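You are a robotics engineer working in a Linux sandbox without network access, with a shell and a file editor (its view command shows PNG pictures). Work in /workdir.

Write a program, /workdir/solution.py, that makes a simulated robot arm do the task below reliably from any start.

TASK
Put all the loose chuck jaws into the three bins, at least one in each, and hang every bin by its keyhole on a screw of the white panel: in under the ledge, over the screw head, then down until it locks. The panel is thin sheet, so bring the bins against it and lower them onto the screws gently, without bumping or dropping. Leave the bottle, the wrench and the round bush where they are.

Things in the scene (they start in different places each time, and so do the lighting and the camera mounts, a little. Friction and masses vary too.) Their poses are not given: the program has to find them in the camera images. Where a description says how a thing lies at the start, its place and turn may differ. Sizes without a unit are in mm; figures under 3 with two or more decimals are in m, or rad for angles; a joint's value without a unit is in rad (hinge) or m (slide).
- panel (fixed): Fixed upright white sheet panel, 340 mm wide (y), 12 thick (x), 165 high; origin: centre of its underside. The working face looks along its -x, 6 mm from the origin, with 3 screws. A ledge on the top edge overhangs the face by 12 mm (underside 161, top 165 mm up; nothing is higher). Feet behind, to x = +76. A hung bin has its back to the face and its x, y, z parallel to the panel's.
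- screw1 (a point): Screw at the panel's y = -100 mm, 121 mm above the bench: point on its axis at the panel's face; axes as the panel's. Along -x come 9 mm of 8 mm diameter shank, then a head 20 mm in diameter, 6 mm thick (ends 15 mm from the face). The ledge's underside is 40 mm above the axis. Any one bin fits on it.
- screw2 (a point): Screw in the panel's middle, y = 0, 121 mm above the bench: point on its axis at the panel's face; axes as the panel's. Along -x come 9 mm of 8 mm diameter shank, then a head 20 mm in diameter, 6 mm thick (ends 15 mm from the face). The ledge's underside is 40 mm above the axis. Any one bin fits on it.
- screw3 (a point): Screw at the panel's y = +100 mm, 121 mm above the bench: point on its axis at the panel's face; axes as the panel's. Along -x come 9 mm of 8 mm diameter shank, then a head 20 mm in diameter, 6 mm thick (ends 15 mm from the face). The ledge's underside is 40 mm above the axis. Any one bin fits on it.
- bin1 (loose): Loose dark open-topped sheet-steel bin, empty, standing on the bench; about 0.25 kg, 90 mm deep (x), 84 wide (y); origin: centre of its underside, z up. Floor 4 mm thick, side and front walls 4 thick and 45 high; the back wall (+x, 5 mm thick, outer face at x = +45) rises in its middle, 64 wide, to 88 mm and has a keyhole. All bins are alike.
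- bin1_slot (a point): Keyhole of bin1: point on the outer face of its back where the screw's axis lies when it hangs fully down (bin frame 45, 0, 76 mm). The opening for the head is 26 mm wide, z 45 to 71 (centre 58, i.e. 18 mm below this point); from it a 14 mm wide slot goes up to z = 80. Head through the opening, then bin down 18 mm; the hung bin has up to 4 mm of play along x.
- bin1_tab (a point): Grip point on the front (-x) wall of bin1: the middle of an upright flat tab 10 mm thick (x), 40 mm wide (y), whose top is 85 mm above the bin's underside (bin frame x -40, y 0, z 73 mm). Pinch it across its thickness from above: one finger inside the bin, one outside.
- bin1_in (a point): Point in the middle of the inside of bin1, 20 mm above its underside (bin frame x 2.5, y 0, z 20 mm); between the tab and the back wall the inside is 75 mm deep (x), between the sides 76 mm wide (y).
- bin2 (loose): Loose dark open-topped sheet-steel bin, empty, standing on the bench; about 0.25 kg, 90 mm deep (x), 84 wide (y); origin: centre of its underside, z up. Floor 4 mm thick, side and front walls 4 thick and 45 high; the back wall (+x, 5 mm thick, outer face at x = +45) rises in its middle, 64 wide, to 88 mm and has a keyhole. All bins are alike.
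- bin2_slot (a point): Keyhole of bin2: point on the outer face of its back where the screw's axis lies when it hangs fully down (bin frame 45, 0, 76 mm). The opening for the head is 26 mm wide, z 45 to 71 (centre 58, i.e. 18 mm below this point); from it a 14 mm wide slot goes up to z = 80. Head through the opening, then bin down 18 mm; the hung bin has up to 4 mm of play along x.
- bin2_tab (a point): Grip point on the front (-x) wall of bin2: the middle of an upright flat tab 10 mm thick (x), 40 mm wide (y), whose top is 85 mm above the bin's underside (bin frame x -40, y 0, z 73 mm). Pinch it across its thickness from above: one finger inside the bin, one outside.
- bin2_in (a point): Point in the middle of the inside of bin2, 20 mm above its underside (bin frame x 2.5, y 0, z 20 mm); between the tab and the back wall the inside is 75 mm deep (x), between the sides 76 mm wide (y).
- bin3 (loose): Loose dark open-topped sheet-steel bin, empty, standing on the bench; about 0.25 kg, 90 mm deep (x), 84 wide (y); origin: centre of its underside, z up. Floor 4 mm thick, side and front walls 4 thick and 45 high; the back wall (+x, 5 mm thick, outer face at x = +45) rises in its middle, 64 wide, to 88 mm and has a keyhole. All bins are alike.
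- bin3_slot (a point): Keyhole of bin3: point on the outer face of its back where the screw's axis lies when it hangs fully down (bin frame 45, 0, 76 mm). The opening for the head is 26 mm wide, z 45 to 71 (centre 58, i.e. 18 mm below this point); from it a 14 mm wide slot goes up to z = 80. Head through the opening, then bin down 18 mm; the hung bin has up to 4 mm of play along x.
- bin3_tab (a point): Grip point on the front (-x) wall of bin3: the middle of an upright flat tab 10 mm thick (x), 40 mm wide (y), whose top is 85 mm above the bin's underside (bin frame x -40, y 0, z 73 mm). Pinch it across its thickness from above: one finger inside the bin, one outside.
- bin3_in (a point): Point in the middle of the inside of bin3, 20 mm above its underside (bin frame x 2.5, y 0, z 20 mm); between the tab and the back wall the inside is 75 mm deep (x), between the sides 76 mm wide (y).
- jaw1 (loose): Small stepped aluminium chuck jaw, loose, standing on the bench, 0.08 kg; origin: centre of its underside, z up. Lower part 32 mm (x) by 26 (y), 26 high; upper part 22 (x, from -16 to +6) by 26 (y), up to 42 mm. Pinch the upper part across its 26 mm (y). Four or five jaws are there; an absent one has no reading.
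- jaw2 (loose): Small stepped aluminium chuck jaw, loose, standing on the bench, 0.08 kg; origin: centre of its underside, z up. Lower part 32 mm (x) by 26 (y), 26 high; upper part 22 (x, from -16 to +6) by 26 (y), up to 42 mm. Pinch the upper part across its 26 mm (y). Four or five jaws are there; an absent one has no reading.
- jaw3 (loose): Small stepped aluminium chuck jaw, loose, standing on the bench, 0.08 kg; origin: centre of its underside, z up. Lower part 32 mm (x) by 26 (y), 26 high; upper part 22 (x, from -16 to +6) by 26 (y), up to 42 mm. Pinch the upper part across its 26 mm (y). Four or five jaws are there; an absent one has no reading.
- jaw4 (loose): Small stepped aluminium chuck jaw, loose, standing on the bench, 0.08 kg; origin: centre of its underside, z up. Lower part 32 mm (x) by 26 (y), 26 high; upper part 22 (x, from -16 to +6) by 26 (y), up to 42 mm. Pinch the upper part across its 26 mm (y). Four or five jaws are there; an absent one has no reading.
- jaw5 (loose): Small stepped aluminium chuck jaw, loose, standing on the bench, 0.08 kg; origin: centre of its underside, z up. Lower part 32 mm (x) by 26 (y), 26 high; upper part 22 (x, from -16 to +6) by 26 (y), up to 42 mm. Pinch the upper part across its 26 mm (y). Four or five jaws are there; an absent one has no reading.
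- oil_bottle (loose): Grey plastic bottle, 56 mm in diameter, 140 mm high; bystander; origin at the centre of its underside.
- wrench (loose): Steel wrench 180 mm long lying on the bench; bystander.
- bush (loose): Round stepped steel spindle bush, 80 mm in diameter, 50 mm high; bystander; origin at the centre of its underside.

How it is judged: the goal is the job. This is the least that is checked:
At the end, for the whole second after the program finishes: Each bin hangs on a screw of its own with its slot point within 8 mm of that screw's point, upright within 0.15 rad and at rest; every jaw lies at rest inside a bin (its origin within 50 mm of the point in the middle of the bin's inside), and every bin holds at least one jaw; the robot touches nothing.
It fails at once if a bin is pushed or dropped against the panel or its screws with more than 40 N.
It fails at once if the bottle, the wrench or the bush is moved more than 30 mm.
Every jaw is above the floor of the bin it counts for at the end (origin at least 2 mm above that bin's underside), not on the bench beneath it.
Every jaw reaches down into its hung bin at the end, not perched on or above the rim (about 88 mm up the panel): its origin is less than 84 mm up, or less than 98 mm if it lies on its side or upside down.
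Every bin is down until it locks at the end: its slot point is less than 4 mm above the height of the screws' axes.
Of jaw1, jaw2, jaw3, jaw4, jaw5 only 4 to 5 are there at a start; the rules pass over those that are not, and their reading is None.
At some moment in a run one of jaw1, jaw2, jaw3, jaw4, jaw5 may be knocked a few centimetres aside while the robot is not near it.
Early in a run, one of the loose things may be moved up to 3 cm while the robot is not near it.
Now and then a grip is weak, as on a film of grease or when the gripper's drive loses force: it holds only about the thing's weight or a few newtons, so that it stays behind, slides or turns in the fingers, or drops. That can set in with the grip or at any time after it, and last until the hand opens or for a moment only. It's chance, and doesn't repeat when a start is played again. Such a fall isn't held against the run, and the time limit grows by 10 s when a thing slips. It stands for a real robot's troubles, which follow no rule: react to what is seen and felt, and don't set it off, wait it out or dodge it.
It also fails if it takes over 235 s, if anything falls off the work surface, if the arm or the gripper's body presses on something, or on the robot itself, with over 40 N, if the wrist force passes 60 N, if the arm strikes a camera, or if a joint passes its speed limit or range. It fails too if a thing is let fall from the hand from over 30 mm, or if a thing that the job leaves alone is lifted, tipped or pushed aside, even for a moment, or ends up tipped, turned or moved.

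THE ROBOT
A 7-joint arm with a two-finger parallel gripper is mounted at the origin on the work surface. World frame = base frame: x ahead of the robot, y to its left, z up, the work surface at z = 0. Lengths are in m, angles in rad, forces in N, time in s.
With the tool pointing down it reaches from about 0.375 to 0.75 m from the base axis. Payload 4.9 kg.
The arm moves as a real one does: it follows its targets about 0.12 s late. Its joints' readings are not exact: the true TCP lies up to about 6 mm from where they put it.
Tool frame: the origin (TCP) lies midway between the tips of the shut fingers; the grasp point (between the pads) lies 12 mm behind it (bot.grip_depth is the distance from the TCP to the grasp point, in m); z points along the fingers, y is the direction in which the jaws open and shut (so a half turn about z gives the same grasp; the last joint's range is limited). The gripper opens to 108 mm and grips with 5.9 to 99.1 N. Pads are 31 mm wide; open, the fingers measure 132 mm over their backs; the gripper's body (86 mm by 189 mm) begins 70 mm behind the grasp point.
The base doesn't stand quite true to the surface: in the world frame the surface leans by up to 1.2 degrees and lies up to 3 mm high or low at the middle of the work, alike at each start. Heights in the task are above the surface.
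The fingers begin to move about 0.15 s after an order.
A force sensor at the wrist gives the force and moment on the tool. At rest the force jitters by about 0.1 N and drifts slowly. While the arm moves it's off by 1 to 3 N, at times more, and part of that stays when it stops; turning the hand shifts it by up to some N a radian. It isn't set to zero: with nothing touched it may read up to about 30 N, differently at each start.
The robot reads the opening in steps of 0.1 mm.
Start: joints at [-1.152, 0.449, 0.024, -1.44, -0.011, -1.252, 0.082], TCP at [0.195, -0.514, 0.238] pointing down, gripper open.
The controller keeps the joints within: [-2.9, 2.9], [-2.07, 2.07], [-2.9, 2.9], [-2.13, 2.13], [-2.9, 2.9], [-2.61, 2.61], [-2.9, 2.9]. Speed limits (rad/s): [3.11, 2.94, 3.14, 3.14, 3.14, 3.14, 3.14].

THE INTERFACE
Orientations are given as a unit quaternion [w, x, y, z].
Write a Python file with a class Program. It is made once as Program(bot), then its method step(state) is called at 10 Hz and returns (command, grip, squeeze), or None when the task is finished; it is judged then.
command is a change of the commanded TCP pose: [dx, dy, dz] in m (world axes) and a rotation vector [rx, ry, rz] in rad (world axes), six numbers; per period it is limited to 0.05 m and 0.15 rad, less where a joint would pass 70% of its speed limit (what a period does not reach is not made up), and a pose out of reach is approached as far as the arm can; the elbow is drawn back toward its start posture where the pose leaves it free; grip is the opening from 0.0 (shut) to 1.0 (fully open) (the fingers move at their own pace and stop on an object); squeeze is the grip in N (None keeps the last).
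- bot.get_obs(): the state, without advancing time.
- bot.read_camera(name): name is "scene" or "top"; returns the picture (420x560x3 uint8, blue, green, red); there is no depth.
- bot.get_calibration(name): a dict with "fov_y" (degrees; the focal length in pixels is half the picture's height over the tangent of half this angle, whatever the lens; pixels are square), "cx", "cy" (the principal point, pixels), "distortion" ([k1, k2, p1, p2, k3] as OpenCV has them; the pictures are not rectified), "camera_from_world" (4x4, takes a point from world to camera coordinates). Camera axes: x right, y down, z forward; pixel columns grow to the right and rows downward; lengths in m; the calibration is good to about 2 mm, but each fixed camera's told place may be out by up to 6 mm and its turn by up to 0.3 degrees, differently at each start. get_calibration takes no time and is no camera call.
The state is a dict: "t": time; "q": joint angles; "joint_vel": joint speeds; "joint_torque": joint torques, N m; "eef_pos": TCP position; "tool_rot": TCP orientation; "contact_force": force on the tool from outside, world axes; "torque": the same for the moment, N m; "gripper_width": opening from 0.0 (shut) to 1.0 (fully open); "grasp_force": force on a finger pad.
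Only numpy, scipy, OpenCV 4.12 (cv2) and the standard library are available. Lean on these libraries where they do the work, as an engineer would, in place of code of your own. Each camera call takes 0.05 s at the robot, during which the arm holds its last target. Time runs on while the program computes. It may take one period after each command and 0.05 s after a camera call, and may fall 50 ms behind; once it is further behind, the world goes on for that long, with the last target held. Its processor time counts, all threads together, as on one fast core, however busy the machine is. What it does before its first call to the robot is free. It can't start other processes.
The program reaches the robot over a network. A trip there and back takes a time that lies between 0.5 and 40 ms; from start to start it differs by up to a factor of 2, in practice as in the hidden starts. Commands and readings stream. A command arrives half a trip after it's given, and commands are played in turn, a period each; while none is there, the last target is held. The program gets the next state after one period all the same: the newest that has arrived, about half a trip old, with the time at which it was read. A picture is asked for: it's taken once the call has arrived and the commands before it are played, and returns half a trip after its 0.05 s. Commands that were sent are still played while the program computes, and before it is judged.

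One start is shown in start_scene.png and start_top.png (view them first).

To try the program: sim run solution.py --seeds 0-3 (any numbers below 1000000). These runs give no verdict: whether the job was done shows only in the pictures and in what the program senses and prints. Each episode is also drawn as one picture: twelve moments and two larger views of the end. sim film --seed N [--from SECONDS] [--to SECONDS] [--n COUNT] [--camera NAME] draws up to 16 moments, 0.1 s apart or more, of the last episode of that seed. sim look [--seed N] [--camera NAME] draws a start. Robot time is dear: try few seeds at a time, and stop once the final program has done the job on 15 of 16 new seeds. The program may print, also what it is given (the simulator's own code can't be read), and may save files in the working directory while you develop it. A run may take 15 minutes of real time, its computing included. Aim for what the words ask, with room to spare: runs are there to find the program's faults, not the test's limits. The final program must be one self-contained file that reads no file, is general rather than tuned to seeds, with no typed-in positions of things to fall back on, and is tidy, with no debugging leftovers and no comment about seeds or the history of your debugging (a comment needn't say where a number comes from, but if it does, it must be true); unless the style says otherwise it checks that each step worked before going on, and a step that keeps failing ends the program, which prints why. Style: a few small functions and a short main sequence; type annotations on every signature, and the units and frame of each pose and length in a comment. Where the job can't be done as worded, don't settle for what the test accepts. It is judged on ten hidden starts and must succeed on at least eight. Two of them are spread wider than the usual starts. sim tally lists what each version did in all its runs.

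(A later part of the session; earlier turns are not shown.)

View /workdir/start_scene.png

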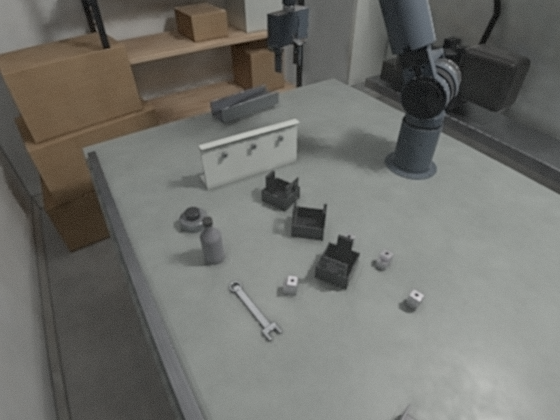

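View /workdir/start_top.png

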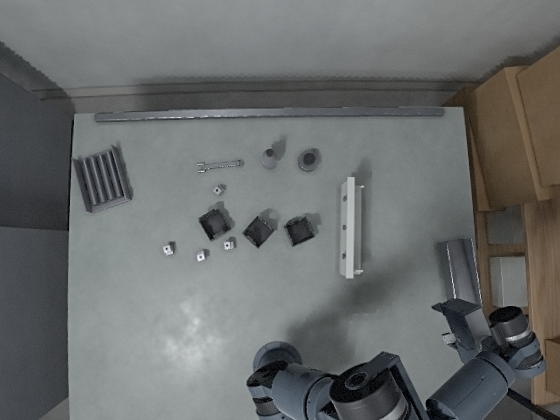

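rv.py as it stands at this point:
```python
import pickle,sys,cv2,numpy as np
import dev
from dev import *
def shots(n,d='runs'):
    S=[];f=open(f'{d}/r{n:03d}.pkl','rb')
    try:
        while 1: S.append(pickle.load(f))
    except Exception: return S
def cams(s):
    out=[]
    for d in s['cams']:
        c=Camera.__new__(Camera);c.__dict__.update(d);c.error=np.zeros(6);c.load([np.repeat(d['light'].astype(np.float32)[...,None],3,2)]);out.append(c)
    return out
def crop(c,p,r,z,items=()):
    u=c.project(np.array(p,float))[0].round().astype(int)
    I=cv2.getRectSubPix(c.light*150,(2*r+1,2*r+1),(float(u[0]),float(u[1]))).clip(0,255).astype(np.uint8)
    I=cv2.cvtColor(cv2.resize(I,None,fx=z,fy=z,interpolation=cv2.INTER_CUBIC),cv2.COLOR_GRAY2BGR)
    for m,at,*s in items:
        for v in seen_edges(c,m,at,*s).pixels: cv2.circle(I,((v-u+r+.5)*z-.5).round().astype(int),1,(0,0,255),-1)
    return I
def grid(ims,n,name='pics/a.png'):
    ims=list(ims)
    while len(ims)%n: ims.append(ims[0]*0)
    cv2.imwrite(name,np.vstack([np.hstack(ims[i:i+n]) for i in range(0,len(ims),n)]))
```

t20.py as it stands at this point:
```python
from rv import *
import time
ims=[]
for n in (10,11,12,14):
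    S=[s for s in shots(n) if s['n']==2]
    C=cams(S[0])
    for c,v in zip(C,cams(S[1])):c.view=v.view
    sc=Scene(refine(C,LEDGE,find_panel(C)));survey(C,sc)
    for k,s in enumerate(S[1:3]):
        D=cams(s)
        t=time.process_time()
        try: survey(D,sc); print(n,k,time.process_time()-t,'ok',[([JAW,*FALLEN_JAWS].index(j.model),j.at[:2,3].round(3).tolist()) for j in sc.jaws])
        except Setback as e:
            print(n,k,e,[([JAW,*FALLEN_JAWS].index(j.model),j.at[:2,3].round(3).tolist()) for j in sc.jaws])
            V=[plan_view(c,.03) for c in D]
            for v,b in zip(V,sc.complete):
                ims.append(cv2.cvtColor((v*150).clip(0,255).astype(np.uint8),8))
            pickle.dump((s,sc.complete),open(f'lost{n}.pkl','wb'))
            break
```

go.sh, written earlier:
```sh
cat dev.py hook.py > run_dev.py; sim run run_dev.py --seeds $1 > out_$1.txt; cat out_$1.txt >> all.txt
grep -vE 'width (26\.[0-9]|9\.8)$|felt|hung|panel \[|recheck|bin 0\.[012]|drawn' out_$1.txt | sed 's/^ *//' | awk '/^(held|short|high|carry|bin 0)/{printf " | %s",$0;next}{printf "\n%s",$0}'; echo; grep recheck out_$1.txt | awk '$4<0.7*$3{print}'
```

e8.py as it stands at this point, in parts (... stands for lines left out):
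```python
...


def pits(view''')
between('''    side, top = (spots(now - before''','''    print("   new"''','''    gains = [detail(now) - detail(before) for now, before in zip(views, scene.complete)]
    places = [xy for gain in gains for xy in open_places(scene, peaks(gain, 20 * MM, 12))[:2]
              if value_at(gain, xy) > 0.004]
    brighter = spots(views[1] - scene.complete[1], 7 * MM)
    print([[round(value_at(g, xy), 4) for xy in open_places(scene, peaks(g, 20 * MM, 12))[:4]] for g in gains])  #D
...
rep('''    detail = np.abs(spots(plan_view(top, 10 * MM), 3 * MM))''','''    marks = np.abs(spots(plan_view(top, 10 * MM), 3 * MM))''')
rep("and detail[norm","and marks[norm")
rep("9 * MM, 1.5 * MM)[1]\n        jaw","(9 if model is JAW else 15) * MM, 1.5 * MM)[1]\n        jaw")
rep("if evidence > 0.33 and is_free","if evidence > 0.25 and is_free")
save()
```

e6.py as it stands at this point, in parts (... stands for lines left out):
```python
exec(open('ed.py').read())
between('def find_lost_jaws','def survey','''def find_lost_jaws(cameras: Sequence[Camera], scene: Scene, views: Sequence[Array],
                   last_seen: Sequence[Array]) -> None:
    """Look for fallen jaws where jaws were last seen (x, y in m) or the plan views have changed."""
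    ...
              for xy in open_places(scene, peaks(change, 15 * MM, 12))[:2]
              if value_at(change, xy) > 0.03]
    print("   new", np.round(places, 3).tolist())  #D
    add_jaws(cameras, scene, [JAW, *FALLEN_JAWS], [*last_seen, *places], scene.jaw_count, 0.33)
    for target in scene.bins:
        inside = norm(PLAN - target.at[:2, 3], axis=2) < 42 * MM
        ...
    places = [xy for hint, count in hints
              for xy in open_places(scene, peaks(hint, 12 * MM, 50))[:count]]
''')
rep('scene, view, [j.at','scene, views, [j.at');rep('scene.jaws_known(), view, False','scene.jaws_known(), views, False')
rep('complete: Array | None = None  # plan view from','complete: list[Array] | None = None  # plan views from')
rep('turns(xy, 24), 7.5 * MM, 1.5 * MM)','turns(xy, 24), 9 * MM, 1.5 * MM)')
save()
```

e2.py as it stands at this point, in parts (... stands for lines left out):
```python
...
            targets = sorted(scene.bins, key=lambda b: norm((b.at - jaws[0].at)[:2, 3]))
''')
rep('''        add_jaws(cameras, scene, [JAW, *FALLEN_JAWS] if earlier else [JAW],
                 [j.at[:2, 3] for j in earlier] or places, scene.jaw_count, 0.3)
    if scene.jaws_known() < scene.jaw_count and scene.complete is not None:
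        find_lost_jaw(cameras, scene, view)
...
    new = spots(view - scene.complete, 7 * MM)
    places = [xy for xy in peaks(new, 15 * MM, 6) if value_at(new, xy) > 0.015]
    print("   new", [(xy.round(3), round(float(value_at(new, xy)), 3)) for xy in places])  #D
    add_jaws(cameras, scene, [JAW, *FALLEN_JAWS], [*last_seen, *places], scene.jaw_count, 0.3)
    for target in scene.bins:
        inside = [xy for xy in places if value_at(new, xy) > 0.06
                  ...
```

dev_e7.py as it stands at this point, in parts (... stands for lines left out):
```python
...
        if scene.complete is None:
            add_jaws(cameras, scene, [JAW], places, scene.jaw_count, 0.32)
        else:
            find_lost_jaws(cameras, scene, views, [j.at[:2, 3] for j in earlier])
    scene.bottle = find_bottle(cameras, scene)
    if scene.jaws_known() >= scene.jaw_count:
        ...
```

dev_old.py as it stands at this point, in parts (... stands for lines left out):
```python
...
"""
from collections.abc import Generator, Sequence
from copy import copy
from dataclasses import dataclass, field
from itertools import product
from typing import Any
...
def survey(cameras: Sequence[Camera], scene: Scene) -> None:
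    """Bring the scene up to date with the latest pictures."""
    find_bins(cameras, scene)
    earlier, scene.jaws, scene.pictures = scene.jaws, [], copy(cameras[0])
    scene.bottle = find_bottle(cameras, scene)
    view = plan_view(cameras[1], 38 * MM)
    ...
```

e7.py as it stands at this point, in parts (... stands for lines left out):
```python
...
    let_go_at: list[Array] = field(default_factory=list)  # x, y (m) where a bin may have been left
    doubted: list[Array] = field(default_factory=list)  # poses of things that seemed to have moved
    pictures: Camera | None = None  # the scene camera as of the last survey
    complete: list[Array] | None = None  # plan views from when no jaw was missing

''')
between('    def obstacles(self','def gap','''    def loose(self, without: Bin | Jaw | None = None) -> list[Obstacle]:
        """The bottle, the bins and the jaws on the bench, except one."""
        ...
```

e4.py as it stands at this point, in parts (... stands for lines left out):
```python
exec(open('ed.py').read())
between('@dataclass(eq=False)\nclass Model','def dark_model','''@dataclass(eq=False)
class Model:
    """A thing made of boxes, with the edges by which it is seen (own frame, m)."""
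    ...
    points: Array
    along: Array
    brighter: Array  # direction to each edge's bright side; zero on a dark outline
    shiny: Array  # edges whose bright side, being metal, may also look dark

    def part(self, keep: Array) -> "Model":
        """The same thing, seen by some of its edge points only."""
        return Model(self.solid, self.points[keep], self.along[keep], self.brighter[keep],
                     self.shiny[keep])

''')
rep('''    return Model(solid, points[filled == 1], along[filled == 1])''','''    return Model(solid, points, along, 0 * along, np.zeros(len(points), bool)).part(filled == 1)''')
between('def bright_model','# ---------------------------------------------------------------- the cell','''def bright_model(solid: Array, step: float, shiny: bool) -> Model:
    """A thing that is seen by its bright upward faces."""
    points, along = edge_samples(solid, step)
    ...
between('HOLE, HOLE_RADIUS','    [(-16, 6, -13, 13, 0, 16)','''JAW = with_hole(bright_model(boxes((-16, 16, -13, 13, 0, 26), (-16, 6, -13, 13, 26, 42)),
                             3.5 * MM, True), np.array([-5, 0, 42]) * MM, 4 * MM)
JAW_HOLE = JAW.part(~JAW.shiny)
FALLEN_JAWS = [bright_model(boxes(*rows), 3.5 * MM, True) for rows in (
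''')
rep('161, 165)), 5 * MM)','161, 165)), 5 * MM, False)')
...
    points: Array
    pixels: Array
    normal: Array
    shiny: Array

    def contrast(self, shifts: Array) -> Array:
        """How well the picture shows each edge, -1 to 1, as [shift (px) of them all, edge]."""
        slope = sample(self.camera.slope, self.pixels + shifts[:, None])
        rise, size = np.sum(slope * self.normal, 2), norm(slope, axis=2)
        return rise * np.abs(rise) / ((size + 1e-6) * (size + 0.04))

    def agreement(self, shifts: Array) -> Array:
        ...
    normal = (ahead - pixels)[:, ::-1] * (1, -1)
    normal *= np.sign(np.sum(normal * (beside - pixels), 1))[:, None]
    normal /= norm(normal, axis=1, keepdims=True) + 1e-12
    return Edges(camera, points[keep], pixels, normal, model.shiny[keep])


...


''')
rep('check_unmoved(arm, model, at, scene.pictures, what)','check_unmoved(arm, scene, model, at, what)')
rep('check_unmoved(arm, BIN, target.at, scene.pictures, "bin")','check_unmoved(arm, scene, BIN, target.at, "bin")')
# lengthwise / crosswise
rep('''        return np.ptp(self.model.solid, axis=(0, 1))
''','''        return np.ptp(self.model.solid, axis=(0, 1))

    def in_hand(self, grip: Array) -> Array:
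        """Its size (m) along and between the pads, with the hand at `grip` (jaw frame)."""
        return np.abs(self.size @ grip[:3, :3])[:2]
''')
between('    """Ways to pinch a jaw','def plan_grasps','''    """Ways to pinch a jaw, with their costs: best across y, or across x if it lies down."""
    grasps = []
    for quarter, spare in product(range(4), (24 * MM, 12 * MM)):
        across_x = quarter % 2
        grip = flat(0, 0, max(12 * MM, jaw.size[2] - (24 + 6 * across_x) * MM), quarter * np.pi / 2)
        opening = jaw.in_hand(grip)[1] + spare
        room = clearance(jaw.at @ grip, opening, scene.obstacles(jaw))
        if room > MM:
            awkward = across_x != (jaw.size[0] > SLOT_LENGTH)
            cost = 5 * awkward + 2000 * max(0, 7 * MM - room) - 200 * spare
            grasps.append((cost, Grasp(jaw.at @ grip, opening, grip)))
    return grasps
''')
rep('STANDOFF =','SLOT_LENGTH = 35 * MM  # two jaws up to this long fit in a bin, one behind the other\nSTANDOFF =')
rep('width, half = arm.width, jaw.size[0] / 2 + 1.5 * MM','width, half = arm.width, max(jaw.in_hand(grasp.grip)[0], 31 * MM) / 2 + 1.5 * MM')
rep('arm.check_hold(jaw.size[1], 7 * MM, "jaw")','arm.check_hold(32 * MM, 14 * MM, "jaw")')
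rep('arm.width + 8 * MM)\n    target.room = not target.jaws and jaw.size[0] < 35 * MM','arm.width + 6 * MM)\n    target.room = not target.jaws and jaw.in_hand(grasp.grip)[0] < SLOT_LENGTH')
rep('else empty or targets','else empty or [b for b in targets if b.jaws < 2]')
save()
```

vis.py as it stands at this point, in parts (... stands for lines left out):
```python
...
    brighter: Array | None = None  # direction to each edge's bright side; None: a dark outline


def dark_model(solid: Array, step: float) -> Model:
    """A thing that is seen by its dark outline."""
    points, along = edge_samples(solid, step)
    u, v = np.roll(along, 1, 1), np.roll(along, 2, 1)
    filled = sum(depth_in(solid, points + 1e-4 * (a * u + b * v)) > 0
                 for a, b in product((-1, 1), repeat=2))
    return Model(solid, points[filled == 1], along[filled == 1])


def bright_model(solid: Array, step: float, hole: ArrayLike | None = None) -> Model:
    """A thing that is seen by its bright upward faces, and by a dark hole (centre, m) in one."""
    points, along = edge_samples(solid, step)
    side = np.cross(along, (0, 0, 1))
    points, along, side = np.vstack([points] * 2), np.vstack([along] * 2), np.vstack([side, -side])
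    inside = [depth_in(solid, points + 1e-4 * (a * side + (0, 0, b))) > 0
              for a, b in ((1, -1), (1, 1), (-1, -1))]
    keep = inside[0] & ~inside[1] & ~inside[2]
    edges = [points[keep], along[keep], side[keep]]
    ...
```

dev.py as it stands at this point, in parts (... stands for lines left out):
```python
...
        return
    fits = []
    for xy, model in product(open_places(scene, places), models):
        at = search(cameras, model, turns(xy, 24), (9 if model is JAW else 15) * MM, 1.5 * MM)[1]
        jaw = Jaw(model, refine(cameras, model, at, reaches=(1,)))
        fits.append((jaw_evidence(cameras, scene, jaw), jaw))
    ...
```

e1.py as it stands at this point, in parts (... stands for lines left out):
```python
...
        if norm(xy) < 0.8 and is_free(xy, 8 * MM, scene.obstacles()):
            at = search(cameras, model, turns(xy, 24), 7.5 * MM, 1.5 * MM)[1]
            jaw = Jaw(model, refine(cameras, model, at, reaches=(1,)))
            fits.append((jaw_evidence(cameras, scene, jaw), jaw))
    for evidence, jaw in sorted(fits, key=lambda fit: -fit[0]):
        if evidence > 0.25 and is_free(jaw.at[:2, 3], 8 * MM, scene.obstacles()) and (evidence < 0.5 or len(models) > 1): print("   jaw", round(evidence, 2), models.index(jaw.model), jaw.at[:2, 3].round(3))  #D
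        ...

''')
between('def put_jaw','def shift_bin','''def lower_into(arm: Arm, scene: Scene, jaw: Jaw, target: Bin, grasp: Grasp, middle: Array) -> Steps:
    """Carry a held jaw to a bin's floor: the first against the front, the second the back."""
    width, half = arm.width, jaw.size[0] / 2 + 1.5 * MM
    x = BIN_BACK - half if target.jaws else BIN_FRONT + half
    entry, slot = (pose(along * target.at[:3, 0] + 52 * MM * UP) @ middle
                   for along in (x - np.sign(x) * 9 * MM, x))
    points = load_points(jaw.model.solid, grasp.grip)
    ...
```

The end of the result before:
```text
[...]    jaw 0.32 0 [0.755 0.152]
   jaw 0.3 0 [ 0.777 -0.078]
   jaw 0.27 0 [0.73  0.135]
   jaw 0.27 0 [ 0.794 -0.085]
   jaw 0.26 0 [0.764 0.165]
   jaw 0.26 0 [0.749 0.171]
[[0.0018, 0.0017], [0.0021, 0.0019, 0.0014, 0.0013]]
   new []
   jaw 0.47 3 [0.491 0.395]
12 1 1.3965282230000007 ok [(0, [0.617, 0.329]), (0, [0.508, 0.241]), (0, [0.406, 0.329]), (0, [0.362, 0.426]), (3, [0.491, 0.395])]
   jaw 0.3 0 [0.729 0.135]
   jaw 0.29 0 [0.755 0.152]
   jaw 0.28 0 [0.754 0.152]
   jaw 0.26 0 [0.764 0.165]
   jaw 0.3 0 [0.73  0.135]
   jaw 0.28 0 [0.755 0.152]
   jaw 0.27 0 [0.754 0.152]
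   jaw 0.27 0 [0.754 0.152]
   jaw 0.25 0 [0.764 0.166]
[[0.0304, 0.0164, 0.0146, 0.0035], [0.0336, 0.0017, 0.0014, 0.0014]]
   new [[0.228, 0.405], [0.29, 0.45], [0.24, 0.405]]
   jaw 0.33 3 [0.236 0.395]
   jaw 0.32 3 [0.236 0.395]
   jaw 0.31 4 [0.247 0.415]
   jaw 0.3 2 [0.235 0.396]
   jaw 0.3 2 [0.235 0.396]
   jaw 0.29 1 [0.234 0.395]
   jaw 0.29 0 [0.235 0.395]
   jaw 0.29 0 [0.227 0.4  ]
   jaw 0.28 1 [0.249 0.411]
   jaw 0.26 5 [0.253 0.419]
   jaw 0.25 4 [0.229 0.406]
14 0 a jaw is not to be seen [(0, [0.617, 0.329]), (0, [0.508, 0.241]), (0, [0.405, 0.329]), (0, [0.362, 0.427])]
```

```bash
cd /workdir; export OMP_NUM_THREADS=1 OPENBLAS_NUM_THREADS=1; cat > e9.py <<'E'
exec(open('ed.py').read())
rep("xy) > 0.004]","xy) > 0.012]")
rep("scene.jaw_count, 0.33)","scene.jaw_count, 0.3)")
rep("if evidence > 0.25 and is_free","if evidence > 0.33 and is_free")
import re
s=re.sub(r"    print\(\[\[round\(value_at.*\n","",s)
save()
E
python3 e9.py; cat stage.py >> hook.py; sh go.sh 8; cp hook0.py hook.py
```

```text

seed 8: ran (113.59 s, 21.98 s of it while the program computed)
peaks (forces smoothed over 0.04 s; joint_speed as a share of its limit): {'wrist_N': 21.34, 'joint_speed': 0.42}
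printed:
file runs/r015.pkl | bin 0.61 [0.648 0.138] | bin 0.6 [0.647 0.138] | bin 0.58 [0.498 0.037] | bin 0.58 [0.498 0.037] | bin 0.53 [ 0.444 -0.103]
jaw 0.34 0 [0.745 0.163]
bottle [(0.93, 0.753, 0.06), (0.92, 0.753, 0.062), (0.35, 0.45, -0.573), (0.34, 0.79, 0.1)]
cams [array([-0.3,  0.4,  0.1,  0.4, -0.6,  1. ]), array([ 0.5,  0.1, -0.4, -0.1,  0.2,  0.1])] [(77, 0.21), (74, 0.25), (70, 0.16)]
12.9 _tip [0, 0, 0] 5
jaw 0.34 0 [0.745 0.164]
jaw 0.38 1 [0.246 0.388]
32.7 _tip [0, 0, 0] 5
jaw 0.37 1 [0.246 0.388]
50.8 put_jaw [0, 0, 0] 5
jaw 0.35 1 [0.246 0.388]
66.0 put_jaw [1, 0, 0] 5
jaw 0.34 0 [0.747 0.124]
jaw 0.34 1 [0.244 0.388]
81.0 put_jaw [2, 0, 0] 5
jaw 0.33 0 [0.755 0.152]
jaw 0.36 1 [0.246 0.388]
95 s: a jaw is not to be seen
jaw 0.39 1 [0.246 0.388]
98 s: a jaw is not to be seen
jaw 0.39 1 [0.246 0.388]
101 s: a jaw is not to be seen
jaw 0.4 1 [0.246 0.388]
104 s: a jaw is not to be seen
jaw 0.41 1 [0.246 0.388]
106 s: a jaw is not to be seen
jaw 0.42 1 [0.246 0.388]
109 s: a jaw is not to be seen
Stopped: six tries in a row have brought no progress
1 run
```

```bash
cd /workdir; export OMP_NUM_THREADS=1 OPENBLAS_NUM_THREADS=1; grep -vE 'way|felt' out_8.txt | tail -48; cat > t21.py <<'E'
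from rv import *
S=[s for s in shots(15) if s['n']==2]
print([round(s['t']) for s in S])
ims=[]
for s in S[2:6]:
    C=cams(s)
    ims.append(np.hstack([crop(c,[.43,.28,0],100,3) for c in C]))
grid(ims[1:],1)
E
python3 t21.py
```

View /workdir/pics/a.png

```text
       width 26.1
       jaw 0.34 0 [0.745 0.164]
       new [[0.238, 0.417], [0.288, 0.415], [0.243, 0.405]]
       jaw 0.38 1 [0.246 0.388]
    32.7 _tip [0, 0, 0] 5
       recheck jaw 0.72 0.68
       width 26.1
       new [[0.38, 0.555], [0.343, 0.537], [0.338, 0.56]]
       jaw 0.37 1 [0.246 0.388]
    50.8 put_jaw [0, 0, 0] 5
       recheck jaw 0.74 0.73
       width 26.1
       recheck bin 0.55 0.55
       new []
       jaw 0.35 1 [0.246 0.388]
    66.0 put_jaw [1, 0, 0] 5
       recheck jaw 0.44 0.47
       width 26.3
       recheck bin 0.64 0.64
       jaw 0.34 0 [0.747 0.124]
       new []
       jaw 0.34 1 [0.244 0.388]
    81.0 put_jaw [2, 0, 0] 5
       recheck jaw 0.71 0.7
       width 26.1
       recheck bin 0.56 0.56
       jaw 0.33 0 [0.755 0.152]
       new []
       jaw 0.36 1 [0.246 0.388]
    95 s: a jaw is not to be seen
       new []
       jaw 0.39 1 [0.246 0.388]
    98 s: a jaw is not to be seen
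       new []
       jaw 0.39 1 [0.246 0.388]
    101 s: a jaw is not to be seen
       new []
       jaw 0.4 1 [0.246 0.388]
    104 s: a jaw is not to be seen
       new []
       jaw 0.41 1 [0.246 0.388]
    106 s: a jaw is not to be seen
       new []
       jaw 0.42 1 [0.246 0.388]
    109 s: a jaw is not to be seen
    Stopped: six tries in a row have brought no progress
seed 8 drawn, picture: /workdir/pics/film_42_8.png
1 run
[6, 30, 48, 64, 79, 95, 98, 101, 104, 106, 109, 112]
```

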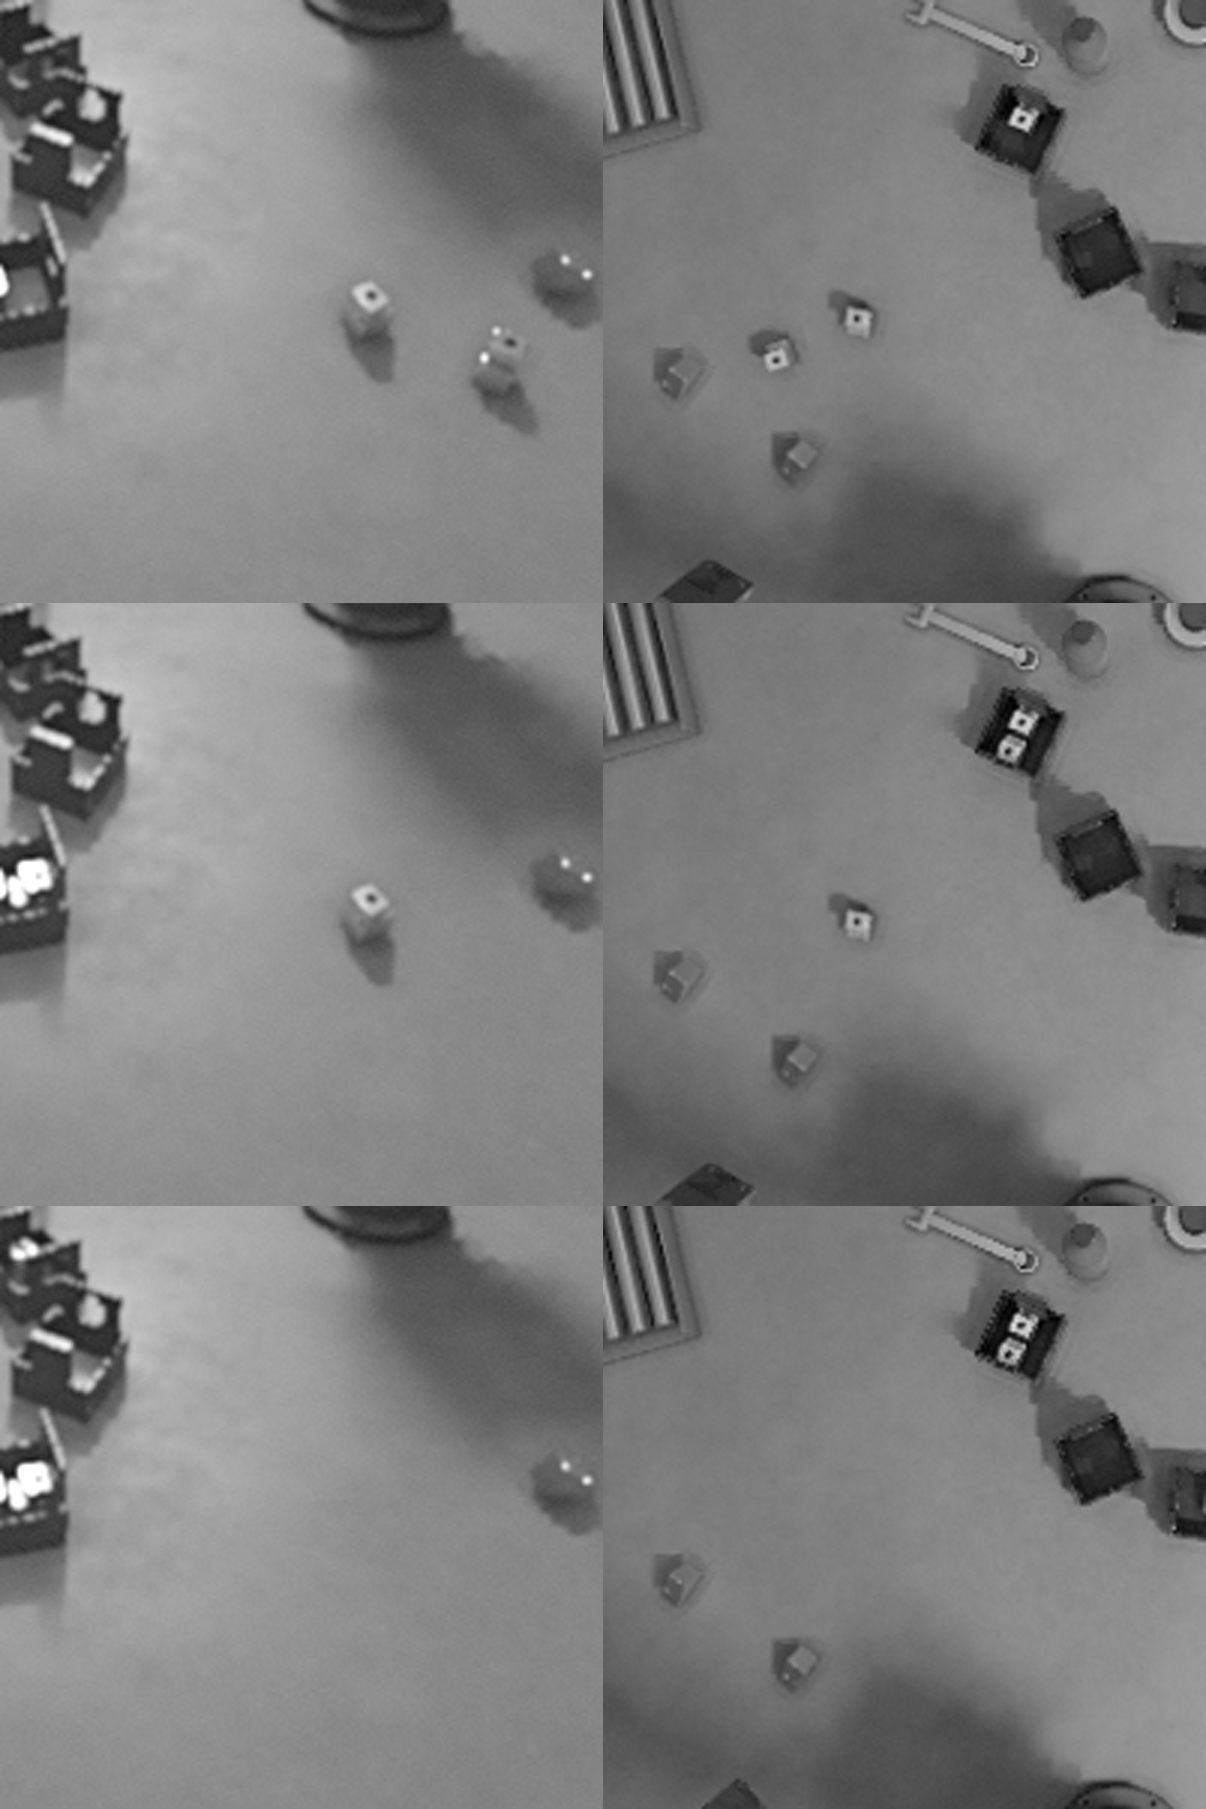

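```bash
cd /workdir; export OMP_NUM_THREADS=1 OPENBLAS_NUM_THREADS=1; cat > e10.py <<'E'
exec(open('ed.py').read())
between('def find_lost_jaws','''    print("   new"''','''def find_lost_jaws(cameras: Sequence[Camera], scene: Scene, views: Sequence[Array]) -> None:
    """Look for fallen jaws, which are faint, where jaws were or the plan views have changed."""
    details = [detail(view) for view in views]
    gains = [now - detail(before) for now, before in zip(details, scene.complete)]
    places = [xy for gain in gains for xy in open_places(scene, peaks(gain, 20 * MM, 12))[:2]
              if value_at(gain, xy) > 0.012]
    places += [xy for xy in scene.last_seen if value_at(details[1], xy) > 0.012]
    brighter = spots(views[1] - scene.complete[1], 7 * MM)
''')
rep("[*last_seen, *places], scene.jaw_count, 0.3)","places, scene.jaw_count, 0.2)")
rep("views, [j.at[:2, 3] for j in earlier])","views)")
rep("earlier, scene.jaws, scene.pictures = scene.jaws, [], copy","scene.jaws, scene.pictures = [], copy")
rep("scene.jaws_known(), views, False\n","scene.jaws_known(), views, False\n        scene.last_seen = [j.at[:2, 3] for j in scene.jaws]\n")
rep("when no jaw was missing\n","when no jaw was missing\n    last_seen: list[Array] = field(default_factory=list)  # x, y (m) of the jaws at that time\n")
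rep("if evidence > 0.33 and is_free","if evidence > (0.33 if len(models) == 1 else 0.2) and is_free")
save()
E
python3 e10.py; cat > t22.py <<'E'
from rv import *
S=[s for s in shots(15) if s['n']==2]
C=cams(S[0])
for c,v in zip(C,cams(S[1])):c.view=v.view
sc=Scene(refine(C,LEDGE,find_panel(C)));survey(C,sc)
for k,s in enumerate(S[1:9]):
    if k in(2,3,4): sc.bins[k//4].jaws+=1
    try: survey(cams(s),sc); print(k,[([JAW,*FALLEN_JAWS].index(j.model),j.at[:2,3].round(3).tolist(),round(yaw_of(j.at),2)) for j in sc.jaws])
    except Setback as e: print(e)
E
python3 t22.py | grep -vE 'way|panel|bin 0|bottle'
```

```text
   jaw 0.34 0 [0.745 0.164]
   new [[0.238, 0.417], [0.288, 0.415], [0.243, 0.405], [0.617, 0.329], [0.405, 0.329], [0.362, 0.426]]
   jaw 0.38 1 [0.246 0.388]
   jaw 0.3 4 [0.248 0.416]
   jaw 0.23 2 [0.225 0.408]
0 [(0, [0.617, 0.329], 1.8), (0, [0.508, 0.241], 0.05), (0, [0.405, 0.329], 2.94), (0, [0.362, 0.426], 0.33), (1, [0.246, 0.388], 2.41)]
   new [[0.38, 0.555], [0.343, 0.537], [0.338, 0.56], [0.508, 0.241], [0.405, 0.329], [0.362, 0.426], [0.246, 0.388]]
   jaw 0.37 1 [0.246 0.388]
   jaw 0.32 4 [0.346 0.569]
   jaw 0.25 0 [0.338 0.542]
   jaw 0.24 2 [0.335 0.546]
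   jaw 0.24 2 [0.335 0.546]
1 [(0, [0.508, 0.241], 0.04), (0, [0.406, 0.329], 2.95), (0, [0.362, 0.426], 0.33), (1, [0.246, 0.388], 2.43), (4, [0.346, 0.569], -3.14)]
   new [[0.406, 0.329], [0.362, 0.426], [0.246, 0.388], [0.346, 0.569]]
   jaw 0.35 1 [0.246 0.388]
   jaw 0.3 4 [0.346 0.569]
2 [(0, [0.405, 0.329], 2.95), (0, [0.362, 0.426], 0.32), (1, [0.246, 0.388], -0.75), (4, [0.346, 0.569], 3.11)]
   jaw 0.34 0 [0.747 0.124]
   new [[0.405, 0.329], [0.246, 0.388], [0.346, 0.569]]
   jaw 0.35 1 [0.246 0.391]
   jaw 0.31 4 [0.347 0.57 ]
3 [(0, [0.405, 0.329], 2.94), (1, [0.246, 0.391], 0.98), (4, [0.347, 0.57], -3.14)]
   jaw 0.33 0 [0.755 0.152]
   new [[0.246, 0.391], [0.347, 0.57]]
   jaw 0.36 1 [0.246 0.388]
   jaw 0.3 4 [0.347 0.57 ]
4 [(1, [0.246, 0.388], 2.41), (4, [0.347, 0.57], 3.14)]
   new [[0.246, 0.388], [0.347, 0.57]]
   jaw 0.39 1 [0.246 0.388]
   jaw 0.3 4 [0.346 0.57 ]
5 [(1, [0.246, 0.388], 2.39), (4, [0.346, 0.57], 3.13)]
   new [[0.246, 0.388], [0.346, 0.57]]
   jaw 0.39 1 [0.246 0.388]
   jaw 0.3 4 [0.347 0.569]
6 [(1, [0.246, 0.388], -0.71), (4, [0.347, 0.569], 3.12)]
   new [[0.246, 0.388], [0.347, 0.569]]
   jaw 0.4 1 [0.246 0.388]
   jaw 0.31 4 [0.346 0.569]
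7 [(1, [0.246, 0.388], 2.42), (4, [0.346, 0.569], -3.14)]
```

```bash
cd /workdir; export OMP_NUM_THREADS=1 OPENBLAS_NUM_THREADS=1; cat > t23.py <<'E'
from rv import *
from multiprocessing import Pool
cases=[(15,3,(.238,.4)),(15,3,(.338,.55)),(14,1,(.235,.4)),(12,1,(.48,.385)),(10,2,(.3,.385)),(10,2,(.33,.51)),(11,2,(.265,.4)),(11,2,(.345,.495))]
def full(m):
    p,a=edge_samples(m.solid,3.5*MM)
    u,v=np.roll(a,1,1),np.roll(a,2,1)
    f=sum(depth_in(m.solid,p+1e-4*(i*u+j*v))>0 for i,j in product((-1,1),repeat=2))
    k=(f!=2)&(f!=4)
    return Model(m.solid,p[k],a[k],np.ones_like(a[k])*[.3,.5,.7],np.ones(k.sum(),bool))
def ag(self,shifts):
    slope=sample(self.camera.slope,self.pixels+shifts[:,None])
    rise,size=np.sum(slope*self.normal,2),norm(slope,axis=2)
    return ((2*rise**2-size**2)/((size+1e-6)*(size+K))).mean(1)
old=Edges.agreement
def f(a):
    global K
    (n,k,xy),mode=a
    C=cams([s for s in shots(n) if s['n']==2][k])
    K=.02
    Edges.agreement=old if mode==0 else ag
    M=[JAW,*FALLEN_JAWS]
    if mode==2: M=[full(m) for m in M]
    r=[(*search([*C,C[1]],m,turns(xy,36),.018,.0015),i) for i,m in enumerate(M)]
    s,at,i=max(r,key=lambda r:r[0]);print(a,round(s,2),i,at[:2,3].round(3),round(yaw_of(at),2),[round(q[0],2) for q in r])
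    return np.hstack([crop(c,[*xy,.015],18,6,[(M[i],at)]) for c in C])
grid(Pool(4).map(f,list(product(cases,range(3)))),3)
E
python3 t23.py
```

View /workdir/pics/a.png

```text
((14, 1, (0.235, 0.4)), 0) 0.33 1 [0.246 0.388] 2.44 [0.29, 0.33, 0.31, 0.32, 0.31, 0.27]
((14, 1, (0.235, 0.4)), 1) 0.35 3 [0.224 0.408] -2.27 [0.26, 0.35, 0.34, 0.35, 0.34, 0.3]
((14, 1, (0.235, 0.4)), 2) 0.32 5 [0.228 0.398] -0.7 [0.27, 0.28, 0.28, 0.27, 0.31, 0.32]
((12, 1, (0.48, 0.385)), 0) 0.45 3 [0.49  0.396] -2.62 [0.33, 0.38, 0.37, 0.45, 0.32, 0.33]
((11, 2, (0.265, 0.4)), 0) 0.65 3 [0.26  0.403] -1.75 [0.32, 0.45, 0.51, 0.65, 0.53, 0.55]
((11, 2, (0.265, 0.4)), 1) 0.64 3 [0.259 0.404] -1.75 [0.33, 0.39, 0.43, 0.64, 0.52, 0.48]
((15, 3, (0.238, 0.4)), 2) 0.3 3 [0.226 0.4  ] 2.62 [0.26, 0.27, 0.29, 0.3, 0.28, 0.29]
((15, 3, (0.338, 0.55)), 0) 0.31 4 [0.347 0.568] 3.14 [0.27, 0.27, 0.24, 0.26, 0.31, 0.25]
((10, 2, (0.3, 0.385)), 0) 0.59 4 [0.296 0.382] -0.52 [0.37, 0.47, 0.48, 0.57, 0.59, 0.47]
((10, 2, (0.3, 0.385)), 1) 0.68 4 [0.296 0.382] -0.52 [0.32, 0.42, 0.48, 0.57, 0.68, 0.44]
((10, 2, (0.33, 0.51)), 1) 0.36 5 [0.326 0.492] 1.57 [0.34, 0.35, 0.32, 0.33, 0.34, 0.36]
((10, 2, (0.33, 0.51)), 2) 0.37 4 [0.326 0.51 ] -1.75 [0.34, 0.3, 0.31, 0.35, 0.37, 0.34]
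((15, 3, (0.238, 0.4)), 0) 0.41 1 [0.244 0.39 ] 2.44 [0.35, 0.41, 0.28, 0.29, 0.33, 0.27]
((15, 3, (0.238, 0.4)), 1) 0.38 1 [0.247 0.386] 2.44 [0.31, 0.38, 0.32, 0.34, 0.31, 0.29]
((12, 1, (0.48, 0.385)), 1) 0.45 3 [0.49  0.396] -2.62 [0.29, 0.41, 0.4, 0.45, 0.37, 0.37]
((12, 1, (0.48, 0.385)), 2) 0.39 3 [0.49  0.398] -2.44 [0.31, 0.31, 0.35, 0.39, 0.33, 0.35]
((11, 2, (0.265, 0.4)), 2) 0.47 3 [0.259 0.404] -1.75 [0.2, 0.26, 0.3, 0.47, 0.37, 0.34]
((11, 2, (0.345, 0.495)), 0) 0.58 4 [0.337 0.503] -0.35 [0.39, 0.47, 0.47, 0.46, 0.58, 0.44]
((15, 3, (0.338, 0.55)), 1) 0.33 4 [0.347 0.568] 3.14 [0.29, 0.29, 0.29, 0.31, 0.33, 0.31]
((15, 3, (0.338, 0.55)), 2) 0.25 3 [0.346 0.55 ] 1.05 [0.23, 0.25, 0.23, 0.25, 0.24, 0.23]
((10, 2, (0.3, 0.385)), 2) 0.42 4 [0.297 0.382] -0.52 [0.3, 0.31, 0.33, 0.39, 0.42, 0.32]
((10, 2, (0.33, 0.51)), 0) 0.37 4 [0.327 0.51 ] 1.4 [0.37, 0.34, 0.35, 0.33, 0.37, 0.35]
((11, 2, (0.345, 0.495)), 1) 0.57 4 [0.334 0.501] -0.35 [0.37, 0.42, 0.42, 0.46, 0.57, 0.4]
((11, 2, (0.345, 0.495)), 2) 0.39 4 [0.331 0.503] -0.35 [0.26, 0.26, 0.32, 0.32, 0.39, 0.31]
```

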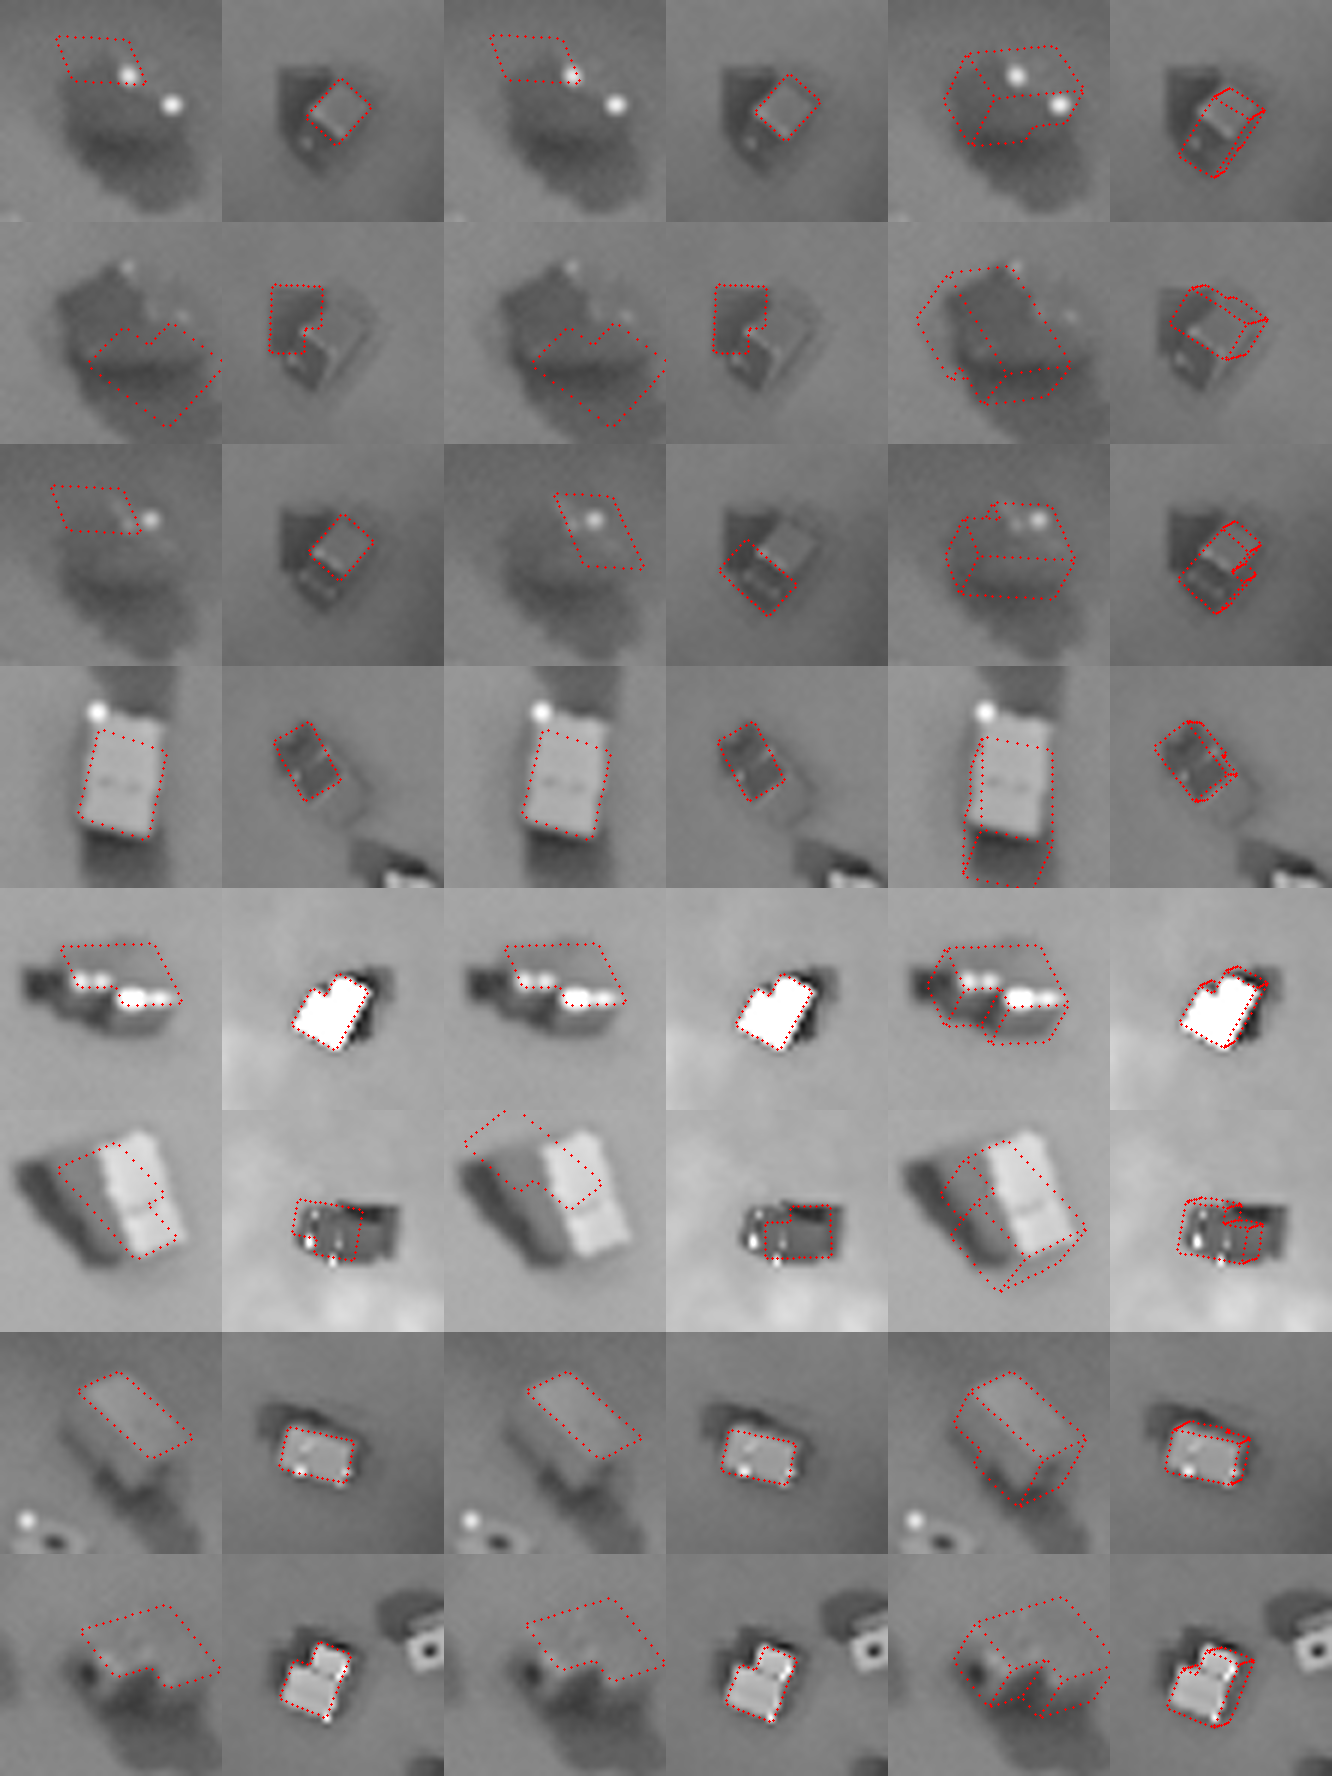

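```bash
cd /workdir; export OMP_NUM_THREADS=1 OPENBLAS_NUM_THREADS=1; cat > e11.py <<'E'
exec(open('ed.py').read())
rep('''may also look dark

''','''may also look dark
    faint: bool = False  # whether either side of each single edge may be the bright one

''')
between('def dark_model','def bright_model','''def dark_model(solid: Array, step: float) -> Model:
    """A thing that is seen by its dark outline."""
    points, along = edge_samples(solid, step)
    u, v = np.roll(along, 1, 1), np.roll(along, 2, 1)
    filled = sum(depth_in(solid, points + 1e-4 * (a * u + b * v)) > 0
                 for a, b in product((-1, 1), repeat=2))
    return Model(solid, points, along, 0 * along, np.zeros(len(points), bool)).part(filled == 1)


def faint_model(solid: Array, step: float) -> Model:
    """A thing that may be as grey as the bench, and is seen by all of its edges."""
    model = dark_model(solid, step)
    return replace(model, brighter=model.brighter + (0.3, 0.5, 0.7), faint=True)


''')
rep("dataclass, field","dataclass, field, replace")
rep("[bright_model(boxes(*rows), 3.5 * MM, True) for rows","[faint_model(boxes(*rows), 3.5 * MM) for rows")
rep('''    shiny: Array

''','''    shiny: Array
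    faint: bool

''')
rep('''        return rise * np.abs(rise) / ((size + 1e-6) * (size + 0.04))''','''        if self.faint:
            return (2 * rise ** 2 - size ** 2) / ((size + 1e-6) * (size + 0.02))
        return rise * np.abs(rise) / ((size + 1e-6) * (size + 0.04))''')
rep("normal, model.shiny[keep])","normal, model.shiny[keep], model.faint)")
between("        at = search(cameras, model, turns(xy, 24), (9","        fits.append((jaw_ev",'''        if model.faint:
            at = search([*cameras, cameras[1]], model, turns(xy, 36), 18 * MM, 2 * MM)[1]
        else:
            at = search(cameras, model, turns(xy, 24), 9 * MM, 1.5 * MM)[1]
            at = refine(cameras, model, at, reaches=(1,))
        jaw = Jaw(model, at)
''')
rep("    add_jaws(cameras, scene, [JAW, *FALLEN_JAWS], places, scene.jaw_count, 0.2)","    add_jaws(cameras, scene, [JAW], places, scene.jaw_count, 0.45)\n    add_jaws(cameras, scene, FALLEN_JAWS, places, scene.jaw_count, 0.18)")
rep('''best across y, or across x if it lies down."""
    grasps = []
    for quarter, spare in product(range(4), (24 * MM, 12 * MM)):''','''best across y, and wide open if it is faint."""
    grasps, spares = [], np.array([12, 24, 44] if jaw.model.faint else [12, 24]) * MM
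    for quarter, spare in product(range(4), spares):''')
rep('''            awkward = across_x != (jaw.size[0] > SLOT_LENGTH)
            cost = 5 * awkward''','''            cost = 5 * across_x''')
rep('''    check_unmoved(arm, scene, model, at, what)
    yield from arm.arrive(grasp.hand, 0.2)''','''    check_unmoved(arm, scene, model, at, what)
    if model.faint:
        yield from arm.arrive(lifted(grasp.hand, 35 * MM), 0.2)
        if (yield from arm.feel(-35 * MM * UP, 0.02, 4)) is not None:
            raise Setback(f"a finger comes down on the {what}")
    yield from arm.arrive(grasp.hand, 0.2)''')
rep('''the first against the front, the second the back."""''','''the first against the front, the second the back.

    A fallen jaw, whose pose is less sure, gets the middle of an empty bin.
    """''')
rep("    x = BIN_BACK - half if target.jaws else BIN_FRONT + half\n","    x = BIN_BACK - half if target.jaws else 2.5 * MM if jaw.model.faint else BIN_FRONT + half\n")
rep("not target.jaws and jaw.in_hand(grasp.grip)[0] < SLOT_LENGTH","not target.jaws and not jaw.model.faint")
rep("arm.check_hold(32 * MM, 14 * MM","arm.check_hold(36 * MM, 18 * MM")
save()
E
python3 e11.py; python3 t22.py | grep -vE 'way|panel|bin 0|bottle|  jaw'; python3 t20.py | grep -vE 'way|panel|bin 0|bottle'
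```

```text
   new [[0.238, 0.417], [0.288, 0.415], [0.243, 0.405], [0.617, 0.329], [0.405, 0.329], [0.362, 0.426]]
0 [(0, [0.617, 0.329], 1.8), (0, [0.508, 0.241], 0.05), (0, [0.405, 0.329], 2.94), (0, [0.362, 0.426], 0.33), (5, [0.227, 0.403], -0.7)]
   new [[0.38, 0.555], [0.343, 0.537], [0.338, 0.56], [0.508, 0.241], [0.405, 0.329], [0.362, 0.426], [0.227, 0.403]]
1 [(0, [0.508, 0.241], 0.04), (0, [0.406, 0.329], 2.95), (0, [0.362, 0.426], 0.33), (5, [0.227, 0.403], -0.7), (1, [0.356, 0.56], -1.4)]
   new [[0.406, 0.329], [0.362, 0.426], [0.227, 0.403], [0.356, 0.56]]
2 [(0, [0.405, 0.329], 2.95), (0, [0.362, 0.426], 0.32), (3, [0.227, 0.401], 2.62), (1, [0.356, 0.56], -1.4)]
   new [[0.405, 0.329], [0.227, 0.401], [0.356, 0.56]]
3 [(0, [0.405, 0.329], 2.94), (3, [0.227, 0.401], 2.62), (4, [0.35, 0.562], 1.57)]
   new [[0.227, 0.401], [0.35, 0.562]]
4 [(5, [0.227, 0.403], -0.7), (3, [0.346, 0.55], 1.05)]
   new [[0.227, 0.403], [0.346, 0.55]]
5 [(5, [0.227, 0.403], -0.7), (1, [0.356, 0.56], -1.4)]
   new [[0.227, 0.403], [0.356, 0.56]]
6 [(5, [0.227, 0.403], -0.7), (4, [0.35, 0.562], 1.57)]
   new [[0.227, 0.403], [0.35, 0.562]]
7 [(5, [0.229, 0.401], -0.87), (4, [0.35, 0.562], 1.57)]
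   jaw 0.39 0 [0.331 0.513]
   new [[0.363, 0.49], [0.348, 0.522], [0.34, 0.477], [0.323, 0.512], [0.525, 0.152], [0.639, 0.322], [0.458, 0.328], [0.47, 0.26]]
   jaw 0.39 0 [0.331 0.513]
   jaw 0.38 1 [0.329 0.5  ]
   jaw 0.21 3 [0.357 0.5  ]
10 0 5.17283308 ok [(0, [0.525, 0.153]), (0, [0.638, 0.322]), (0, [0.458, 0.329]), (0, [0.47, 0.26]), (2, [0.329, 0.5])]
   jaw 0.34 0 [0.306 0.375]
   new [[0.315, 0.395], [0.305, 0.36], [0.525, 0.153], [0.458, 0.329], [0.47, 0.26], [0.329, 0.5]]
   jaw 0.43 3 [0.297 0.383]
   jaw 0.37 2 [0.329 0.49 ]
10 1 4.054829172 ok [(0, [0.525, 0.153]), (0, [0.457, 0.328]), (0, [0.472, 0.259]), (4, [0.297, 0.383]), (3, [0.329, 0.49])]
   new [[0.303, 0.425], [0.265, 0.39], [0.278, 0.41], [0.669, 0.258], [0.405, 0.329], [0.362, 0.426]]
   jaw 0.45 2 [0.259 0.406]
11 0 3.9529268939999973 ok [(0, [0.669, 0.258]), (0, [0.508, 0.241]), (0, [0.406, 0.329]), (0, [0.362, 0.426]), (3, [0.259, 0.406])]
   new [[0.37, 0.502], [0.353, 0.487], [0.508, 0.241], [0.406, 0.329], [0.362, 0.426], [0.259, 0.406]]
   jaw 0.46 2 [0.259 0.406]
   jaw 0.36 3 [0.335 0.501]
11 1 3.8278857150000007 ok [(0, [0.405, 0.329]), (0, [0.508, 0.241]), (0, [0.362, 0.426]), (3, [0.259, 0.406]), (4, [0.335, 0.501])]
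   jaw 0.33 0 [0.755 0.152]
   jaw 0.33 0 [0.745 0.164]
   new [[0.513, 0.41], [0.48, 0.372], [0.478, 0.387], [0.617, 0.329], [0.405, 0.329], [0.362, 0.426]]
   jaw 0.38 2 [0.492 0.397]
12 0 3.6449585740000003 ok [(0, [0.617, 0.329]), (0, [0.508, 0.241]), (0, [0.406, 0.329]), (0, [0.362, 0.426]), (3, [0.492, 0.397])]
   new [[0.617, 0.329], [0.508, 0.241], [0.406, 0.329], [0.362, 0.426], [0.492, 0.397]]
   jaw 0.38 2 [0.492 0.397]
12 1 1.886327180000002 ok [(0, [0.617, 0.329]), (0, [0.508, 0.241]), (0, [0.406, 0.329]), (0, [0.362, 0.426]), (3, [0.492, 0.397])]
   new [[0.228, 0.405], [0.29, 0.45], [0.24, 0.405], [0.617, 0.329], [0.405, 0.329], [0.362, 0.426]]
   jaw 0.31 4 [0.226 0.401]
14 0 3.5877706200000006 ok [(0, [0.617, 0.329]), (0, [0.508, 0.241]), (0, [0.405, 0.329]), (0, [0.362, 0.427]), (5, [0.226, 0.401])]
   new [[0.617, 0.329], [0.508, 0.241], [0.405, 0.329], [0.362, 0.427], [0.226, 0.401]]
   jaw 0.3 4 [0.228 0.399]
14 1 1.888890173 ok [(0, [0.617, 0.329]), (0, [0.508, 0.241]), (0, [0.405, 0.329]), (0, [0.362, 0.426]), (5, [0.228, 0.399])]
```

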